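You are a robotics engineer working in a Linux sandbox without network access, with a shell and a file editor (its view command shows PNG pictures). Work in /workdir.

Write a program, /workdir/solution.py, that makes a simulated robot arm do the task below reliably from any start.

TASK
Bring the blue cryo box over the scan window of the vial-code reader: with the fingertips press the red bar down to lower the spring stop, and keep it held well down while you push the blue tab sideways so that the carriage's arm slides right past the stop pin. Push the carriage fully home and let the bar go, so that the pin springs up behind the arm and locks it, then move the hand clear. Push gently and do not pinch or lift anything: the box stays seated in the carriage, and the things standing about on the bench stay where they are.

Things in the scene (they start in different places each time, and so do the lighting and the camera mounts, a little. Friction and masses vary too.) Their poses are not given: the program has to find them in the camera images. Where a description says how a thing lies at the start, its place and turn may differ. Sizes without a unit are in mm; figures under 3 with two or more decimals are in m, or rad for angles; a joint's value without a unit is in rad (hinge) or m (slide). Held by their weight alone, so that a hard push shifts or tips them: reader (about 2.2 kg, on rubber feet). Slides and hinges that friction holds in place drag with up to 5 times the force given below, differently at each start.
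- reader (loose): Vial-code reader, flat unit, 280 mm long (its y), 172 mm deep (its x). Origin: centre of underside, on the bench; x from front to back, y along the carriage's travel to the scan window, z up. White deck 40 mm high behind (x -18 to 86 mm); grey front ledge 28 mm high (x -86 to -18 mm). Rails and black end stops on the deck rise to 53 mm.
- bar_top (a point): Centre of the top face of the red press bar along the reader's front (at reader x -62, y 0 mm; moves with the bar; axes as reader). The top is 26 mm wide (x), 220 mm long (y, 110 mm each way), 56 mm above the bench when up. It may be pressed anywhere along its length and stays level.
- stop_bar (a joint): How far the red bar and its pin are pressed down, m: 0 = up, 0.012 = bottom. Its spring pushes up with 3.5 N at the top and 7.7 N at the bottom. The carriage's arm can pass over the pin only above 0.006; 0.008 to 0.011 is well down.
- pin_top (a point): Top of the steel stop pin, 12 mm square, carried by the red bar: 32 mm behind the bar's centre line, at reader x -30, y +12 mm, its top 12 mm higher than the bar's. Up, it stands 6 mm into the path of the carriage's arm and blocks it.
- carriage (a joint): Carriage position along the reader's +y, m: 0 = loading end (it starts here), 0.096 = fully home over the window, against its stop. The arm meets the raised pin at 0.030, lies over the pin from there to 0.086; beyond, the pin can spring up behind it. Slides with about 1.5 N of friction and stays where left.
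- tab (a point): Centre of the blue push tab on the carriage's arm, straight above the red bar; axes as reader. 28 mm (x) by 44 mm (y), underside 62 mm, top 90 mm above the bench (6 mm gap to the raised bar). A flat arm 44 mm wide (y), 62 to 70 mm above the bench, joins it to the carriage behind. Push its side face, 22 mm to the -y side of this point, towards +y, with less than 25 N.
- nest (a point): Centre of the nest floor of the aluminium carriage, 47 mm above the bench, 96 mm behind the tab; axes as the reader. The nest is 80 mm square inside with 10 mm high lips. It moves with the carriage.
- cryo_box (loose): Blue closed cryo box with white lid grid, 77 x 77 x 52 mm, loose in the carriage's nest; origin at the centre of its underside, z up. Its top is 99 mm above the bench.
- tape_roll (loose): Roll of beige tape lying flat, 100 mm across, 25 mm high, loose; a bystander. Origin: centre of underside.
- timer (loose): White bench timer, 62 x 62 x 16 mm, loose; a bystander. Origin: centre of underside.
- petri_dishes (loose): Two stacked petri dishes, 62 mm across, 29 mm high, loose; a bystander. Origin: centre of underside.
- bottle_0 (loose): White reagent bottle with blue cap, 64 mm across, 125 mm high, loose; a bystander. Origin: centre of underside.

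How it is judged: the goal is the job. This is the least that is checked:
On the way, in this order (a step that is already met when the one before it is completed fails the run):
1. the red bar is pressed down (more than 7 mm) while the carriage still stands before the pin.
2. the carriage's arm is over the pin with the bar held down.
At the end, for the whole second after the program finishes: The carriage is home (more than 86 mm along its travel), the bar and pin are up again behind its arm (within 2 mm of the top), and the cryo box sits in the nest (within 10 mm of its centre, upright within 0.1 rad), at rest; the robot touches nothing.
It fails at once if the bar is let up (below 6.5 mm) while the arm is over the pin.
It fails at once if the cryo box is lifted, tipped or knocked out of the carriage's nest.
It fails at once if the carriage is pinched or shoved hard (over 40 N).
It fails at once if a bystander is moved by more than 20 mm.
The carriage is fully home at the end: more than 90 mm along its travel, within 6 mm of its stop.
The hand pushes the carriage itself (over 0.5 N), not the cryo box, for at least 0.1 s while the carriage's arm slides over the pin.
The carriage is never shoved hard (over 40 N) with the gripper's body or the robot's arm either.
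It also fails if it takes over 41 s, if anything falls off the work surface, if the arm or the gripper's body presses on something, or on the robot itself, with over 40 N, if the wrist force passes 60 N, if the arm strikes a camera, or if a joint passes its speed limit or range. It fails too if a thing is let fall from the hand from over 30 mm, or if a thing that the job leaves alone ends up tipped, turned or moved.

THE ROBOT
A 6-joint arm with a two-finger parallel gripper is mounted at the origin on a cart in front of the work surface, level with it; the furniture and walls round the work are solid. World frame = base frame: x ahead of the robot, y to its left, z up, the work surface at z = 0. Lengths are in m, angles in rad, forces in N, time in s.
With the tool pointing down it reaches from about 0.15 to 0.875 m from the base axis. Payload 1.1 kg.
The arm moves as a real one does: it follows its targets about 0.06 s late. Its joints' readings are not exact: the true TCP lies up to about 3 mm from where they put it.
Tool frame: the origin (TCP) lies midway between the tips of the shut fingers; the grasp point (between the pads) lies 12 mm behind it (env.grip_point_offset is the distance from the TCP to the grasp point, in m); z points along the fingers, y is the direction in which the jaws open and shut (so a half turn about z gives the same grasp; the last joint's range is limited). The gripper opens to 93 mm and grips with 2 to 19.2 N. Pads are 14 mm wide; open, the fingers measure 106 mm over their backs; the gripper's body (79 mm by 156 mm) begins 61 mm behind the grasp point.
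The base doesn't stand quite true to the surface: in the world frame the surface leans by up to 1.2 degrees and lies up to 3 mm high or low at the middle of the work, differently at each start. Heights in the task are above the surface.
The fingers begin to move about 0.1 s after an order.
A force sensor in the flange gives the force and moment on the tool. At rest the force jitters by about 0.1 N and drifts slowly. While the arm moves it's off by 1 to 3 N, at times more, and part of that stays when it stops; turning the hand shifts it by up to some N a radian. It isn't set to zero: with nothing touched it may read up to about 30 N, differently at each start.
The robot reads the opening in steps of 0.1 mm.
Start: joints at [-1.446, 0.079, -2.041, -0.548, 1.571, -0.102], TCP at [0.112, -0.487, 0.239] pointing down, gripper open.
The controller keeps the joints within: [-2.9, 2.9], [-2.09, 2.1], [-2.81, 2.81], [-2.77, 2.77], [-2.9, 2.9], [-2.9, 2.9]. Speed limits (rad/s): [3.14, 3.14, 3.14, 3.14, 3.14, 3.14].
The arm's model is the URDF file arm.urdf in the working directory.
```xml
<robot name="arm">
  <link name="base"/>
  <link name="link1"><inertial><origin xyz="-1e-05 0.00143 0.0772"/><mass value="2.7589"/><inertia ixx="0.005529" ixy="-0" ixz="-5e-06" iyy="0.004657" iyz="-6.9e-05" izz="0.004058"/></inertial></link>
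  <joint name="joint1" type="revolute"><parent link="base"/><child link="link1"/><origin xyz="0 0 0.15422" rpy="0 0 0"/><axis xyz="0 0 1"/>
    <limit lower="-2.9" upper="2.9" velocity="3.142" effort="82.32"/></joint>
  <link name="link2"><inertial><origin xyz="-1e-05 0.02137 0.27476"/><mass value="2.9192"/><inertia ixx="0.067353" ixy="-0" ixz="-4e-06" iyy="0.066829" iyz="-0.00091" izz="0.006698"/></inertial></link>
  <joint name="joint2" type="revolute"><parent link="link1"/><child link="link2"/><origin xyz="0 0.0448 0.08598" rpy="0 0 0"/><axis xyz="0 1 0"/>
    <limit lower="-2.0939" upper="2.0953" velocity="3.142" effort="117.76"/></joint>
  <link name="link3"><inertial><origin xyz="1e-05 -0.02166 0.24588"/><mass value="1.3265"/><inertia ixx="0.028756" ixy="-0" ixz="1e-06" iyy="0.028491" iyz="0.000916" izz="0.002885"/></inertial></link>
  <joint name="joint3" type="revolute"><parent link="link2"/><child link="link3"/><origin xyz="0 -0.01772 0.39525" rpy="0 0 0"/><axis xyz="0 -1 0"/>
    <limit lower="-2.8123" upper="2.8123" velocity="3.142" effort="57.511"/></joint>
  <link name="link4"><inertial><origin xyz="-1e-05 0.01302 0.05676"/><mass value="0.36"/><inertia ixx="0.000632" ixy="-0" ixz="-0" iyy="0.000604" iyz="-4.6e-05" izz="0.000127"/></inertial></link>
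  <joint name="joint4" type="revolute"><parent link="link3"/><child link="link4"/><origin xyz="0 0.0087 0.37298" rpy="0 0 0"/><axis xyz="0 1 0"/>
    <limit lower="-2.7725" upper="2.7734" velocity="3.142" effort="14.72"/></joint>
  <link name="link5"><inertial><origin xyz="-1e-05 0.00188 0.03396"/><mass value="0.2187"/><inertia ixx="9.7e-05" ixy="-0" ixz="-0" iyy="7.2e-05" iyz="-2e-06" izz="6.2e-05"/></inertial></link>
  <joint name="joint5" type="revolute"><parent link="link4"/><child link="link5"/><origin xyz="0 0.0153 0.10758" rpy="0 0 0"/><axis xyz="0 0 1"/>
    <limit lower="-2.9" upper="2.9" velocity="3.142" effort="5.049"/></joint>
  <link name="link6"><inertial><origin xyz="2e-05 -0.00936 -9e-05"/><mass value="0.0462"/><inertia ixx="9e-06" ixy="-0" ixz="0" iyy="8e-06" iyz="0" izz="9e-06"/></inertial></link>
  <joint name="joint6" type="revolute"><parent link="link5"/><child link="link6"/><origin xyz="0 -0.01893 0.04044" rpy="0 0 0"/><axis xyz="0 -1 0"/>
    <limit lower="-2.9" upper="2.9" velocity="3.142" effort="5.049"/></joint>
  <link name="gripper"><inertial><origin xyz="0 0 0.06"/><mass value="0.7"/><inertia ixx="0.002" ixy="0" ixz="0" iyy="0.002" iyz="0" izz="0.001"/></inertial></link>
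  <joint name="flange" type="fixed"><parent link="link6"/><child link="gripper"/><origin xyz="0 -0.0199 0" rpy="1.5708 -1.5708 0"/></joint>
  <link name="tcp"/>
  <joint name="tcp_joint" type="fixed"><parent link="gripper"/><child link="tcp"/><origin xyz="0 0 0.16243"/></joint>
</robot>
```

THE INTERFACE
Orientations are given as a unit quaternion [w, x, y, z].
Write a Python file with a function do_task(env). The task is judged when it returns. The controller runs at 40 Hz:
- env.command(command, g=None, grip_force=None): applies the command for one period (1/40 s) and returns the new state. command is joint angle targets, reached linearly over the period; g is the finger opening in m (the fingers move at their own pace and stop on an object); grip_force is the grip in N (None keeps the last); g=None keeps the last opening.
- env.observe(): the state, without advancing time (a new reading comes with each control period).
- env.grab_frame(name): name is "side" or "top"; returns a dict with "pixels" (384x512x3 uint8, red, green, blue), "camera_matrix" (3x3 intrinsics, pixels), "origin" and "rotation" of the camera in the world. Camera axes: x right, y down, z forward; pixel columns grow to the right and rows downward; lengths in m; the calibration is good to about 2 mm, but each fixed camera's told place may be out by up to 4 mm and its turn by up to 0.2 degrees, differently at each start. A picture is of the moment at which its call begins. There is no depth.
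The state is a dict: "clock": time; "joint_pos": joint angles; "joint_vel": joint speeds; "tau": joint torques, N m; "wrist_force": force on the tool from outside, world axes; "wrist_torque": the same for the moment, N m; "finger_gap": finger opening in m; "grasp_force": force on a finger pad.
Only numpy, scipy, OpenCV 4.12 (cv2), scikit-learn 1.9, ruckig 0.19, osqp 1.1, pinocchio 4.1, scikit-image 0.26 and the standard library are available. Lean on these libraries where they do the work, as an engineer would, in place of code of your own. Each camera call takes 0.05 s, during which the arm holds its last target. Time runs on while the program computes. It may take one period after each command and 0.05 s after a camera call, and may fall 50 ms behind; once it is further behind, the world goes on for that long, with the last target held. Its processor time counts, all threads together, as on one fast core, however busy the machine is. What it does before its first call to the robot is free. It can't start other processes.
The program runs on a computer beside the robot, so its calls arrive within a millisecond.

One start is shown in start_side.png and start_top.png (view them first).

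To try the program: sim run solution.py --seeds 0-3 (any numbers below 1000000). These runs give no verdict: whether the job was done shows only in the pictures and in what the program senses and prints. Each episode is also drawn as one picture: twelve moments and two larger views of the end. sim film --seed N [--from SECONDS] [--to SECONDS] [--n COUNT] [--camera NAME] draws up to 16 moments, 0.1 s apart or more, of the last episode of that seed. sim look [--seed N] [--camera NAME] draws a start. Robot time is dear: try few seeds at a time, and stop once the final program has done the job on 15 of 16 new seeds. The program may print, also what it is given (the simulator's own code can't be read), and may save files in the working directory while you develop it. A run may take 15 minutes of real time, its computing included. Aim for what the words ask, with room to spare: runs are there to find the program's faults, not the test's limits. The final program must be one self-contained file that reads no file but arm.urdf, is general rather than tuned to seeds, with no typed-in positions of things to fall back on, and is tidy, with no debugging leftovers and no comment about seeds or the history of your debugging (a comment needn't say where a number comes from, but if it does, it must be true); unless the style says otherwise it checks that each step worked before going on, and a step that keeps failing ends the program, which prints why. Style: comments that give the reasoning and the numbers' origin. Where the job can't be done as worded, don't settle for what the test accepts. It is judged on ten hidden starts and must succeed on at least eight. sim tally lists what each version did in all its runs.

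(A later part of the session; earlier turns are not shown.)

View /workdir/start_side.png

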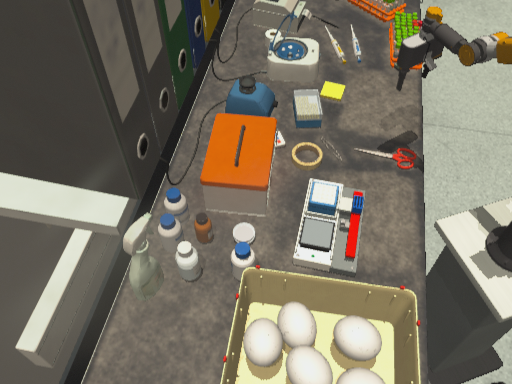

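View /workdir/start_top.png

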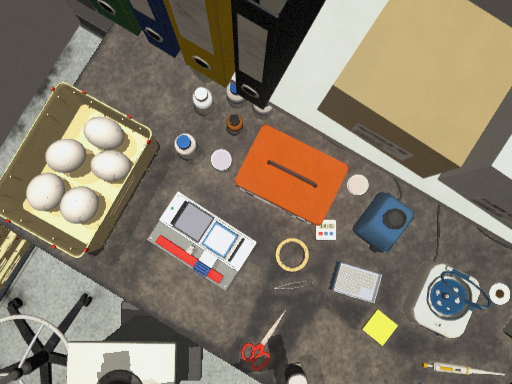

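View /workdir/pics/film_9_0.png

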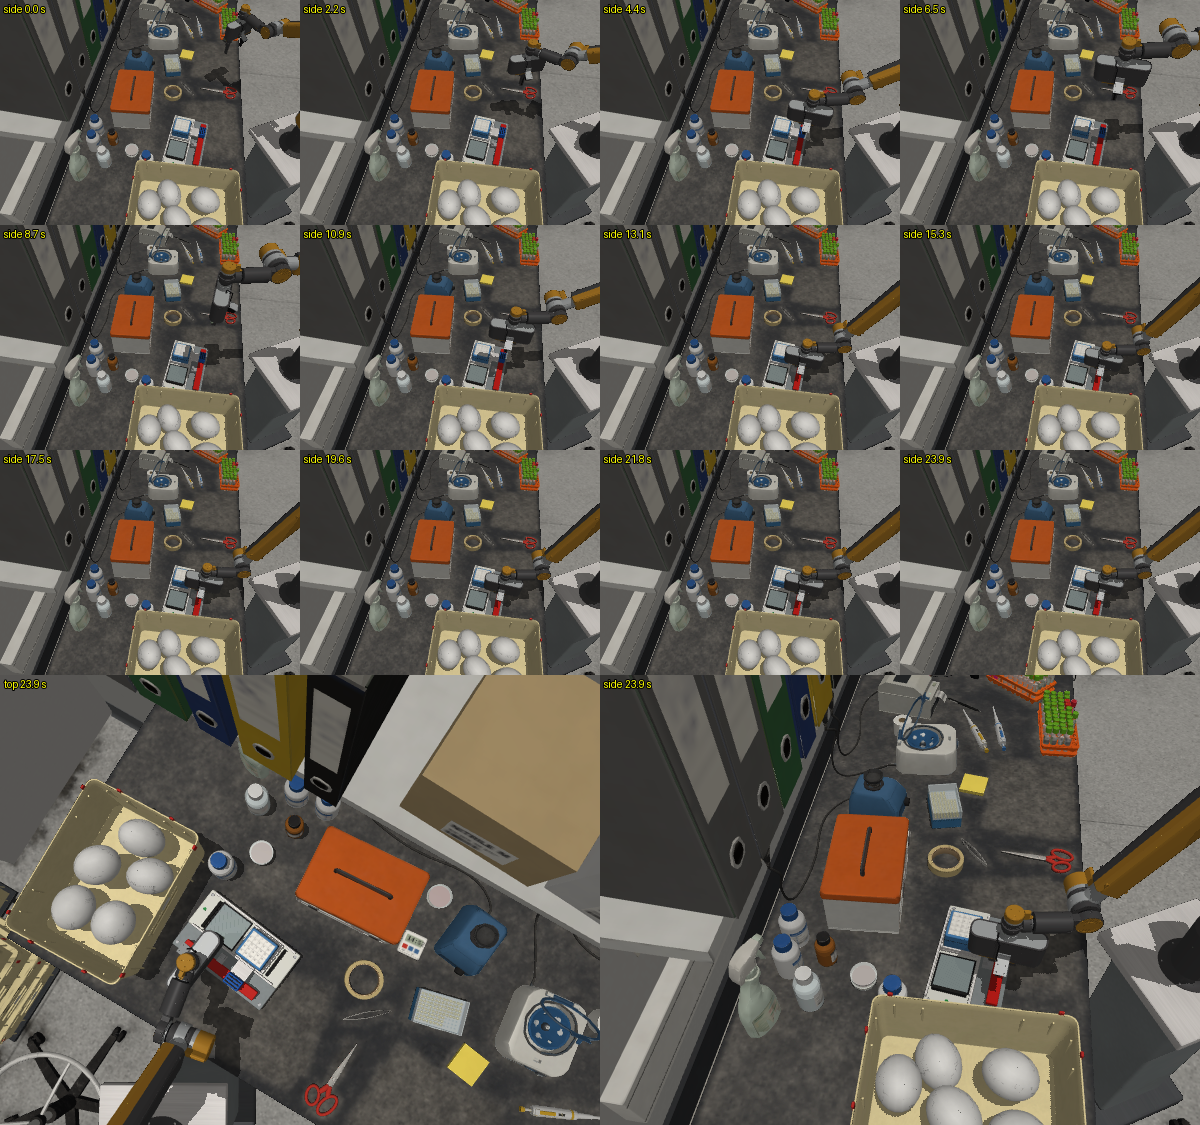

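```bash
cd /workdir; cat > solution.py <<'E'
"""Slide the cryo box's carriage home on the vial-code reader, past its spring stop.

The shut fingertips do both jobs at once: they press the red bar on the short stretch behind the
blue tab, then slide along the bar, so that the fingers' flank pushes the tab ahead of them.

The cameras give the reader's place to a few mm, which is enough sideways (the bar is 26 mm wide).
The depth of the press has a window of only 3 mm, so heights are found by touch.
"""
import itertools

import cv2
import numpy as np
import pinocchio as pin
from scipy.optimize import least_squares
from scipy.spatial.transform import Rotation

# ---- From the task sheet (m). y runs along the bar from its centre, z up from the bench. ----
BAR_TOP, BAR_WIDTH, BAR_LENGTH = 0.056, 0.026, 0.220
TAB_SIZE, TAB_Z = (0.028, 0.044, 0.028), 0.076
# The arm's leading edge (tab centre + 22 mm) meets the pin's near face (y = 6 mm) after 30 mm.
TAB_START_Y = 0.006 - 0.030 - 0.022
TAB_FACE_Y = TAB_START_Y - TAB_SIZE[1] / 2
TRAVEL = 0.096
FULLY_HOME = 0.090
FINGER_HALF_WIDTH = 0.007
PERIOD = 1 / 40

# ---- The plan ----
PRESS_DEPTH = 0.0095  # the middle of "well down", 8 to 11 mm
# The bar is free from y = -110 to -68 mm. Land a little beyond the middle of that: overhanging
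# the bar's end is harmless, coming down on the tab is not.
PRESS_Y = -0.092
PROBE_Y = 0.040  # a little past where the fingers end up, so that the two touches span the slide
HOME_Y = TAB_FACE_Y + TRAVEL - FINGER_HALF_WIDTH  # the TCP when the carriage is on its stop
PLACE_DOUBT = 0.012  # the sheet's errors: camera place 4 mm, its turn 5 mm at 1.4 m, TCP 3 mm
HEIGHT_DOUBT = 0.016  # bench 3 mm, its lean 6 mm over 0.3 m, TCP 3 mm, and 4 mm to spare
OVER_TAB = 0.055  # above the bar's top; the tab's top is 34 mm above it, the box's 43 mm

TOUCH_FORCE = 2.0  # below the bar's 3.5 N preload, above the sensor's error in a slow move
BUMP_FORCE = 10.0  # in free moves; well above the sensor's 1 to 3 N error in motion
STOP_FORCE = 3.5  # rise over the sliding drag that marks the end stop; small, to spare the reader
PUSH_LIMIT = 24.0  # the sheet allows 25 N on the tab; the fingertips' own drag counts in here too


class StepFailed(Exception):
    """A step did not work; the message says why."""


def turn_z(angle):
    return Rotation.from_euler("z", angle).as_matrix()


# ---------------------------------------------------------------- seeing

class Reader:
    """Where the reader stands: the point on the bench under the bar's centre, and its turn."""

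    def __init__(self, x, y, yaw):
        self.centre, self.axes = np.array([x, y, 0.0]), turn_z(yaw)
        self.ahead = self.axes[:, 1]

    def to_world(self, points):
        return self.centre + np.asarray(points) @ self.axes.T

    def on_bar(self, y, z):
        """World point at height z over the bar's centre line."""
        return self.to_world([0.0, y, z])

    def along(self, point):
        return (point - self.centre) @ self.ahead


class View:
    """One picture with its calibration, and how red and how blue each pixel is (0 to 1)."""

    def __init__(self, frame):
        self.K = np.asarray(frame["camera_matrix"])
        self.origin = np.asarray(frame["origin"])
        self.R = Rotation.from_quat(frame["rotation"], scalar_first=True).as_matrix()
        r, g, b = frame["pixels"].astype(np.float32).transpose(2, 0, 1)
        # Ratios, so that shade matters little. The green-blue term tells red from orange.
        redness = (r - np.maximum(g, b) - 1.5 * abs(g - b)) / (r + 20)
        blueness = (b - r) / (b + 20)
        self.red = np.clip((redness - 0.1) / 0.45, 0, 1)
        self.blue = np.clip((blueness - 0.1) / 0.4, 0, 1)

    def on_plane(self, pixels, z):
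        rays = np.c_[pixels, np.ones(len(pixels))] @ np.linalg.inv(self.K).T @ self.R.T
        return self.origin + rays * (z - self.origin[2]) / rays[:, 2:]

    def outline(self, reader, centre, size):
        """Corners, in pixels, of the silhouette of a box on the reader."""
        corners = centre + np.array(list(itertools.product((-0.5, 0.5), repeat=3))) * size
        rays = (reader.to_world(corners) - self.origin) @ self.R @ self.K.T
        spots = rays[:, :2] / rays[:, 2:]
        return spots[cv2.convexHull(spots.astype(np.float32), returnPoints=False)[:, 0]]

    @staticmethod
    def cover(pixels, outline):
        """How much of each pixel a silhouette covers. Soft edges give the fit its gradient."""
        edges = np.roll(outline, -1, axis=0) - outline
        inward = np.c_[-edges[:, 1], edges[:, 0]] / np.linalg.norm(edges, axis=1)[:, None]
        inside = (pixels @ inward.T - (outline * inward).sum(axis=1)).min(axis=1)
        return np.clip(0.5 + inside / 1.5, 0, 1)

    def fit(self, guess, free, span=(-0.125, 0.125), pressed=0.0):
        """Fit the silhouettes of bar and tab to the picture, over a span of y along the bar.

        guess is [x, y, yaw, carriage travel], and free lists the entries to adjust. Returns the
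        fitted values and the misfit: the area of disagreement over the silhouettes' area.
        """
        window = self.outline(Reader(*guess[:3]), (0, np.mean(span), 0.070),
                              (0.050, np.ptp(span), 0.040))
        near = cv2.fillConvexPoly(np.zeros(self.red.shape, np.uint8),
                                  np.round(window).astype(np.int32), 1) > 0
        pixels = np.argwhere(near)[:, ::-1]
        seen = np.r_[self.red[near], self.blue[near]]
        values = np.array(guess, float)
        if not near.any():
            return values, np.inf

        def drawn(adjusted):
            values[free] = adjusted
            reader = Reader(*values[:3])
            # The bar's thickness is not on the sheet; 8 mm is an estimate from the side view.
            bar = self.outline(reader, (0, 0, BAR_TOP - pressed - 0.004),
                               (BAR_WIDTH, BAR_LENGTH, 0.008))
            tab = self.outline(reader, (0, TAB_START_Y + values[3], TAB_Z), TAB_SIZE)
            blue = self.cover(pixels, tab)
            return np.r_[self.cover(pixels, bar) * (1 - blue), blue]

        best = least_squares(lambda v: drawn(v) - seen, values[free], max_nfev=30,
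                             x_scale=np.array([0.003, 0.003, 0.03, 0.003])[free])
        area = drawn(best.x).sum()
        return values, (best.fun ** 2).sum() / max(area, 1.0)


PLACE, POSE, CARRIAGE = [0, 1], [0, 1, 2], [3]  # entries for View.fit to adjust
GOOD_FIT = 0.25  # a right fit has a misfit below about 0.1, one turned end for end nearly 0.5


def find_bar(top):
    """Best fit of bar and tab in the whole top view, and its misfit."""
    count, labels, stats, _ = cv2.connectedComponentsWithStats((top.red > 0.5).astype(np.uint8))
    fits = [(None, np.inf)]
    for label in range(1, count):
        if stats[label, cv2.CC_STAT_AREA] < 50:
            continue
        spots = top.on_plane(np.argwhere(labels == label)[:, ::-1], BAR_TOP)[:, :2]
        variances, directions = np.linalg.eigh(np.cov(spots.T))
        width, length = np.sqrt(12 * abs(variances))  # a rectangle's sides from its moments
        # Look for the stretch of bar ahead of the tab, 26 by 134 mm, and try it both ways round.
        if 0.015 < width < 0.040 and 0.080 < length < 0.180:
            for ahead in (directions[:, 1], -directions[:, 1]):
                centre = spots.mean(axis=0) - ahead * (TAB_FACE_Y + TAB_SIZE[1] + length / 2)
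                fits.append(top.fit([*centre, np.arctan2(-ahead[0], ahead[1]), 0.0], POSE))
    return min(fits, key=lambda fit: fit[1])


class Cameras:
    """Finds the reader, and later reads the carriage's travel.

    Each camera keeps its own fit of the reader, so its calibration error cancels in the travel.
    """

    def __init__(self, env):
        self.env = env
        for _ in range(3):
            self.in_top, misfit = find_bar(self.view("top"))
            if misfit < GOOD_FIT:
                break
        else:
            raise StepFailed("the red bar with its blue tab is not to be seen from above")
        # Things on the bench can hide the bar's +y end from the side, so that end is left out.
        self.in_side, misfit = self.view("side").fit(self.in_top, PLACE, span=(-0.125, 0.040))
        if misfit > GOOD_FIT or np.linalg.norm(self.in_side - self.in_top) > 2 * PLACE_DOUBT:
            self.in_side = None
        # The cameras' errors are independent, so their mean is better than either.
        fits = [fit for fit in (self.in_top, self.in_side) if fit is not None]
        self.reader = Reader(*np.mean(fits, axis=0)[POSE])

    def view(self, name):
        return View(self.env.grab_frame(name))

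    def travel_from_side(self, expected):
        """The carriage's travel while the hand holds the bar down; None if the tab is hidden."""
        if self.in_side is None:
            return None
        tab_y = TAB_START_Y + expected
        # Only the tab's leading half is fitted: the hand overhangs the other.
        fit, misfit = self.view("side").fit([*self.in_side[POSE], expected], CARRIAGE,
                                            span=(tab_y + 0.010, tab_y + 0.040), pressed=PRESS_DEPTH)
        return fit[3] if misfit < GOOD_FIT else None

    def outcome_from_top(self):
        """With the hand out of the way: the carriage's travel, and how far the reader has moved."""
        fit, misfit = self.view("top").fit([*self.in_top[POSE], TRAVEL], POSE + CARRIAGE)
        if misfit > GOOD_FIT:
            raise StepFailed("the tab is not to be seen at the home end")
        return fit[3], np.linalg.norm((fit - self.in_top)[PLACE])


# ---------------------------------------------------------------- moving

class Arm:
    """Cartesian commands for the TCP, with the fingers shut."""

    def __init__(self, env):
        self.env = env
        self.model = pin.buildModelFromUrdf("arm.urdf")
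        self.data = self.model.createData()
        self.frame = self.model.getFrameId("tcp")
        self.state = env.observe()
        self.q = np.array(self.state["joint_pos"])
        self.target, self.R = self.pose(self.q)

    @property
    def tcp(self):
        return self.pose(np.asarray(self.state["joint_pos"]))[0]

    @property
    def force(self):
        return np.asarray(self.state["wrist_force"])

    def pose(self, q):
        pin.framesForwardKinematics(self.model, self.data, q)
        placement = self.data.oMf[self.frame]
        return placement.translation.copy(), placement.rotation.copy()

    def solve(self, point, R):
        """Joint angles for a pose one period away from the last target."""
        q = self.q.copy()
        for _ in range(20):
            point_now, R_now = self.pose(q)
            error = np.r_[point - point_now, pin.log3(R @ R_now.T)]
            if np.linalg.norm(error) < 1e-6:
                break
            J = pin.computeFrameJacobian(self.model, self.data, q, self.frame,
                                         pin.LOCAL_WORLD_ALIGNED)
            q += np.linalg.solve(J.T @ J + 1e-6 * np.eye(6), J.T @ error)
        room = np.minimum(q - self.model.lowerPositionLimit, self.model.upperPositionLimit - q)
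        too_fast = abs(q - self.q) > 0.8 * self.model.velocityLimit * PERIOD
        if np.linalg.norm(error) > 1e-4 or room.min() < 0.05 or too_fast.any():
            raise StepFailed("the path leaves the arm's reach or its joints' limits")
        return q

    def step(self, point, R=None):
        R = self.R if R is None else R
        self.q = self.solve(point, R)
        self.target, self.R = np.array(point), R
        self.state = self.env.command(self.q, g=0.0, grip_force=19.0)

    def move(self, point, R=None, speed=0.25, guarded=True):
        """Straight minimum-jerk move with the given peak speed; if guarded, a bump stops it."""
        start, R_start, force_start = self.target, self.R, self.force
        turn = np.zeros(3) if R is None else pin.log3(R @ R_start.T)
        # The profile peaks at 1.875 times its mean speed. Turns peak at half the joints' limit.
        duration = 1.875 * max(np.linalg.norm(point - start) / speed, np.linalg.norm(turn) / 1.5)
        steps = int(np.ceil(max(duration, 0.4) / PERIOD))
        for t in np.arange(1, steps + 1) / steps:
            share = t ** 3 * (10 - 15 * t + 6 * t ** 2)
            self.step(start + share * (point - start), pin.exp3(share * turn) @ R_start)
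            if guarded and np.linalg.norm(self.force - force_start) > BUMP_FORCE:
                raise StepFailed("the hand met something where there should be room")

    def rise_to(self, z, speed=0.15):
        self.move(np.r_[self.target[:2], z], speed=speed, guarded=False)

    def rest(self):
        """Stand still for 0.3 s; returns the force, averaged once the arm has settled."""
        forces = []
        for _ in range(12):
            self.step(self.target)
            forces.append(self.force)
        return np.mean(forces[-6:], axis=0)


# ---------------------------------------------------------------- the job

class Job:
    def __init__(self, env):
        self.arm = Arm(env)
        self.cameras = Cameras(env)
        self.reader = self.cameras.reader
        self.parking = self.arm.target
        self.zero = None  # the force reading with nothing touched
        self.bar_height = None  # height of the raised bar's top as a function of y
        self.trim = 0.0  # correction to the commanded height while the bar is held

    def run(self):
        self.approach()
        self.feel_bar()
        self.press()
        self.push_home()
        self.let_go()
        self.leave()

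    def approach(self):
        """Come over the bar at the starting height, which clears the things on the bench."""
        # Jaws across the bar: both fingers share the push, and it cannot prise them open.
        # Tool x along the push: the bracket on the hand's -x side trails, away from the tab.
        hand = self.reader.axes @ turn_z(np.pi / 2) @ np.diag([1.0, -1.0, -1.0])
        self.arm.move(self.reader.on_bar(PROBE_Y, self.parking[2]), hand, speed=0.35)
        if self.arm.state["finger_gap"] > 0.003:
            raise StepFailed("the fingers did not shut")

    def touch(self, y, expected, doubt):
        """Come down at y until the fingertips meet the bar; returns the height of its top."""
        arm = self.arm
        arm.move(self.reader.on_bar(y, expected + doubt), speed=0.15)
        self.zero = arm.rest()
        heights = []
        while len(heights) < 3:  # three readings in a row, so that a blip does not count
            if arm.target[2] < expected - doubt:
                raise StepFailed("the fingertips did not find the bar")
            arm.step(arm.target - [0, 0, 0.008 * PERIOD])  # 0.2 mm per reading
            touching = arm.force[2] - self.zero[2] > TOUCH_FORCE
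            heights = heights + [arm.tcp[2]] if touching else []
        return heights[0]

    def feel_bar(self):
        """Touch the bar on both sides of the tab: the bench's lean is up to 2.4 mm over the slide."""
        far = self.touch(PROBE_Y, BAR_TOP, HEIGHT_DOUBT)
        self.arm.rise_to(far + OVER_TAB)
        self.arm.move(self.reader.on_bar(PRESS_Y, far + OVER_TAB))
        near = self.touch(PRESS_Y, far, 0.008)
        # 1.2 degrees make 2.8 mm between the touches; the rest allows for the arm's own error.
        if abs(near - far) > 0.005:
            raise StepFailed("the two touches are not both on the bar's top")
        self.bar_height = np.poly1d(np.polyfit([PRESS_Y, PROBE_Y], [near, far], 1))

    def depth(self):
        tcp = self.arm.tcp
        return self.bar_height(self.reader.along(tcp)) - tcp[2]

    def hold_down_at(self, y):
        """One period with the bar held down at y; returns the force against the push."""
        # Load and joint friction put the TCP up to 1 mm off its target; integrate that away.
        self.trim = np.clip(self.trim + 0.06 * (self.depth() - PRESS_DEPTH), -0.002, 0.002)
        self.arm.step(self.reader.on_bar(y, self.bar_height(y) - PRESS_DEPTH + self.trim))
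        return (self.zero - self.arm.force) @ self.reader.ahead

    def press(self):
        self.arm.move(self.reader.on_bar(PRESS_Y, self.bar_height(PRESS_Y) - PRESS_DEPTH),
                      speed=0.015)
        spring = (self.arm.rest() - self.zero)[2]
        # The spring gives 6.8 N at this depth. Much less: slipped off. Much more: not on the bar.
        if not (4.0 < spring < 11.0 and abs(self.depth() - PRESS_DEPTH) < 0.0015):
            raise StepFailed(f"the bar is not well down ({self.depth() * 1e3:.1f} mm, {spring:.1f} N)")

    def slide_to_stop(self):
        """Slide along the pressed bar until the force shows the carriage's end stop."""
        arm, reader = self.arm, self.reader
        y, speed, pushes = reader.along(arm.target), 0.0, []
        while reader.along(arm.tcp) < HOME_Y + PLACE_DOUBT:
            to_go = HOME_Y - reader.along(arm.tcp)
            wanted = 0.025 if to_go > PLACE_DOUBT + 0.015 else 0.008
            speed += np.clip(wanted - speed, -0.05 * PERIOD, 0.05 * PERIOD)
            y += speed * PERIOD
            pushes.append(self.hold_down_at(y))
            push, drag = np.mean(pushes[-3:]), np.median(pushes[-60:])
            if to_go < PLACE_DOUBT + 0.005 and push > min(drag + STOP_FORCE, PUSH_LIMIT):
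                return
            if push > PUSH_LIMIT:
                raise StepFailed(f"the carriage jammed about {to_go * 1e3:.0f} mm short of home")
        raise StepFailed("the carriage's end stop was not felt")

    def push_home(self):
        self.slide_to_stop()
        travel = self.cameras.travel_from_side(TRAVEL)
        print("side", travel)

    def let_go(self):
        """Take the load off the tab first, so that the rising fingers do not drag it upwards."""
        arm, reader = self.arm, self.reader
        for y in np.linspace(reader.along(arm.target), reader.along(arm.tcp) - 0.006, 30):
            self.hold_down_at(y)
        arm.rise_to(self.bar_height(y) - 0.001, speed=0.015)
        print("spring", arm.rest() - self.zero, self.depth())
        arm.rise_to(self.parking[2], speed=0.25)

    def leave(self):
        self.arm.move(self.parking, speed=0.35)
        self.arm.rest()
        travel, shift = self.cameras.outcome_from_top()
        if travel < FULLY_HOME:
            raise StepFailed(f"the carriage stands at {travel * 1e3:.1f} mm, short of home")
        print(f"Done: carriage at {travel * 1e3:.1f} mm, reader moved by {shift * 1e3:.1f} mm.")


def do_task(env):
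    try:
        Job(env).run()
    except StepFailed as failure:
        print(f"Stopped: {failure}.")
E
cat > wrap.txt <<'E'

_do=do_task
def do_task(env):
    import pickle
    log=[];frames=[];J=[]
    class W:
        observe=staticmethod(env.observe)
        def grab_frame(s,n):
            f=env.grab_frame(n);frames.append(f);return f
        def command(s,*a,**k):
            st=env.command(*a,**k);arm=J[0].arm
            log.append(np.r_[st['clock'],arm.target,arm.pose(st['joint_pos'])[0],st['wrist_force']]);return st
    j=Job(W());J.append(j)
    try: j.run()
    except StepFailed as e: print('FAIL',e)
    k=int(j.reader.centre[0]*1e5);print('log',k,j.bar_height.c if j.bar_height is not None else None)
    pickle.dump((np.array(log),j.reader.centre,j.reader.axes,j.zero,None if j.bar_height is None else j.bar_height.c,frames,j.cameras.in_top,j.cameras.in_side),open(f'/workdir/data/r{k}.pkl','wb'))
E
cat solution.py wrap.txt > dev.py; sim run dev.py --seeds 0-1
cat > t3.py <<'E'
from solution import *
import pickle,sys
np.set_printoptions(precision=1,suppress=True,linewidth=160,threshold=100000)
rows=[]
for fn in sys.argv[2:]:
    L,c,A,f0,bh,fr,*_=pickle.load(open(fn,'rb'))
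    T=(L[:,1:4]-c)@A;P=(L[:,4:7]-c)@A;F=(L[:,7:10]-f0)@A;d=np.polyval(bh,P[:,1])-P[:,2]
    m=d>-.001
    if int(sys.argv[1]): print(fn);print(np.c_[L[:,0],T[:,1]*1e3,P[:,:2]*1e3,d*1e3,F][m][::int(sys.argv[1])])
    print('free max',np.linalg.norm(F[d<-.004],axis=1).max())
    R=[]
    for f in fr[:2]+fr[-2:]:
        v=View(f);h=(c+[0,0,.07]-v.origin)@v.R@v.K.T;u=(h[:2]/h[2]).astype(int)
        R.append(f['pixels'][u[1]-60:u[1]+45,u[0]-60:u[0]+50,::-1])
    rows.append(np.hstack(R))
cv2.imwrite('z.png',cv2.resize(np.vstack(rows),None,fx=3.5,fy=3.5,interpolation=cv2.INTER_CUBIC))
E
python t3.py 6 data/r*.pkl
```

View /workdir/z.png

```text
seed 0: ran (4.15 s)
  peaks (forces smoothed over 0.04 s; joint_speed as a share of its limit): {'wrist_N': 0.28, 'joint_speed': 0.26}
  printed:
    FAIL the hand met something where there should be room
    log 44115 None
seed 1: ran (22.4 s)
  peaks (forces smoothed over 0.04 s; joint_speed as a share of its limit): {'wrist_N': 17.97, 'joint_speed': 0.32}
  printed:
    FAIL the carriage's end stop was not felt
    log 42773 [-0.00358421  0.06062348]
seed 0 drawn, picture: /workdir/pics/film_11_0.png
seed 1 drawn, picture: /workdir/pics/film_11_1.png
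2 run
data/r42773.pkl
[[  7.4  40.    0.   40.1  -0.9  -0.4  -0.2   0.4]
 [  7.6  40.    0.1  40.    0.1  -2.    1.    3.5]
 [  7.7  40.    0.   40.1   0.6  -0.1   0.2   2.8]
 [ 11.1 -92.    0.  -92.   -0.6   0.6   0.4  -0.1]
 [ 11.3 -92.    0.1 -92.1   0.3  -1.3   1.6   3.1]
 [ 11.4 -92.    0.1 -92.1   0.7  -0.8   1.5   3.2]
 [ 11.6 -92.    0.1 -92.1   1.5  -1.    1.3   3.5]
 [ 11.7 -92.    0.1 -92.1   3.2  -1.7   1.2   4.2]
 [ 11.9 -92.    0.1 -92.1   5.3  -2.2   1.2   5. ]
 [ 12.  -92.    0.1 -92.1   7.4  -1.9   1.3   5.6]
 [ 12.2 -92.    0.1 -92.1   8.8  -2.7   1.7   6.1]
 [ 12.3 -92.    0.1 -92.1   9.3  -2.5   1.9   6.5]
 [ 12.5 -92.    0.1 -92.1   9.3  -2.7   1.8   6.7]
 [ 12.6 -92.    0.1 -92.1   9.3  -2.7   1.9   6.6]
 [ 12.8 -91.5   0.1 -92.1   9.3  -2.6   1.5   6.5]
 [ 12.9 -89.9   0.1 -92.    9.3  -2.   -1.7   6.2]
 [ 13.1 -87.2   0.  -91.8   9.1  -1.7  -5.7   6.1]
 [ 13.2 -83.6   0.4 -89.    8.9  -0.3  -6.2   5.7]
 [ 13.4 -79.8   0.7 -85.4   8.9   0.   -6.2   6.1]
 [ 13.5 -76.1   0.9 -81.8   8.9   0.2  -6.4   5.8]
 [ 13.7 -72.3   0.9 -78.1   9.1   0.1  -6.9   6.1]
 [ 13.8 -68.6   0.9 -75.3   9.    1.8 -11.8   1. ]
 [ 14.  -64.8   0.4 -72.9   9.   -0.1 -13.2   3.7]
 [ 14.1 -61.1   0.2 -69.6   9.   -1.  -13.2   4.7]
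 [ 14.3 -57.3   0.3 -66.    9.1  -1.9 -13.3   5.6]
 [ 14.4 -53.6   0.3 -62.4   9.1  -2.  -13.6   5.6]
 [ 14.6 -49.8   0.4 -58.8   9.1  -2.6 -13.    6.6]
 [ 14.7 -46.1   0.4 -55.1   9.1  -2.6 -13.5   7.3]
 [ 14.9 -42.3   0.4 -51.4   9.1  -2.6 -13.3   7.2]
 [ 15.  -38.6   0.5 -47.6   9.1  -2.5 -14.4   7.2]
 [ 15.2 -34.8   0.5 -43.8   9.1  -2.8 -13.9   7.3]
 [ 15.3 -31.1   0.5 -40.1   9.1  -2.7 -13.7   6.9]
 [ 15.5 -27.3   0.6 -36.3   9.2  -2.8 -14.1   7.8]
 [ 15.6 -23.6   0.6 -32.6   9.1  -3.4 -13.8   7.2]
 [ 15.8 -19.8   0.7 -28.8   9.1  -3.1 -13.2   7. ]
 [ 15.9 -16.1   0.7 -25.    9.2  -3.6 -13.1   7.6]
 [ 16.1 -12.3   0.7 -21.3   9.2  -3.6 -14.1   8.1]
 [ 16.2  -8.6   0.8 -17.5   9.2  -3.7 -13.5   8.4]
 [ 16.4  -4.8   0.8 -13.7   9.2  -3.3 -14.    8.8]
 [ 16.5  -1.1   0.8 -10.    9.2  -3.6 -13.5   8.2]
 [ 16.7   2.7   0.9  -6.2   9.2  -3.9 -13.6   8.9]
 [ 16.8   6.    0.9  -2.6   9.2  -3.8 -13.6   8.5]
 [ 17.    8.1   0.9   0.    9.2  -3.7 -13.7   8.8]
 [ 17.1   9.4   1.    1.5   9.2  -3.9 -13.2   9.3]
 [ 17.3  10.6   1.    2.7   9.2  -3.8 -13.1   9.4]
 [ 17.4  11.8   1.    3.9   9.2  -3.4 -13.4   8.7]
 [ 17.6  13.    1.    5.1   9.2  -3.6 -13.2   8.9]
 [ 17.7  14.2   1.    6.3   9.2  -3.6 -12.5   9.1]
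 [ 17.9  15.4   1.    7.5   9.2  -3.5 -13.1   9.4]
 [ 18.   16.6   1.    8.7   9.2  -3.8 -13.    9.3]
 [ 18.2  17.8   1.    9.9   9.2  -3.6 -13.7   9.5]
 [ 18.3  19.    1.   11.1   9.2  -3.6 -13.8   9.6]
 [ 18.5  20.2   1.1  12.3   9.2  -3.8 -13.7   9.7]
 [ 18.6  21.4   1.1  13.5   9.2  -3.7 -13.7   9.2]
 [ 18.8  22.6   1.1  14.8   9.2  -3.6 -13.6   9.3]
 [ 18.9  23.8   1.1  16.    9.2  -3.5 -13.8   9.8]
 [ 19.1  25.    1.1  17.2   9.2  -3.4 -14.4   9.4]
 [ 19.2  26.2   1.1  18.4   9.2  -3.3 -13.9   9.5]
 [ 19.4  27.4   1.1  19.6   9.2  -3.2 -13.8   9.5]
 [ 19.5  28.6   1.1  20.8   9.2  -3.5 -14.4   9.4]
 [ 19.7  29.8   1.2  22.    9.2  -4.1 -13.8   9.9]
 [ 19.8  31.    1.2  23.2   9.2  -3.7 -13.9   9.5]
 [ 20.   32.2   1.2  24.4   9.2  -4.  -14.    9.7]
 [ 20.1  33.4   1.2  25.    9.2  -3.  -16.6   7.4]
 [ 20.3  34.6   1.4  26.2   9.1  -1.5 -15.1   7. ]
 [ 20.4  35.8   1.5  27.5   9.1  -0.2 -14.8   6. ]
 [ 20.6  37.    1.7  28.8   9.1  -0.  -15.3   6.3]
 [ 20.7  38.2   1.8  30.1   9.1   0.1 -15.7   6.8]
 [ 20.9  39.4   1.8  31.3   9.1   0.2 -15.7   6. ]
 [ 21.   40.6   1.8  32.5   9.2   0.8 -15.2   6.3]]
free max 7.132886187534301
Traceback (most recent call last):
  File "/workdir/t3.py", line 7, in <module>
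    T=(L[:,1:4]-c)@A;P=(L[:,4:7]-c)@A;F=(L[:,7:10]-f0)@A;d=np.polyval(bh,P[:,1])-P[:,2]
                                         ~~~~~~~~~^~~
TypeError: unsupported operand type(s) for -: 'float' and 'NoneType'
```

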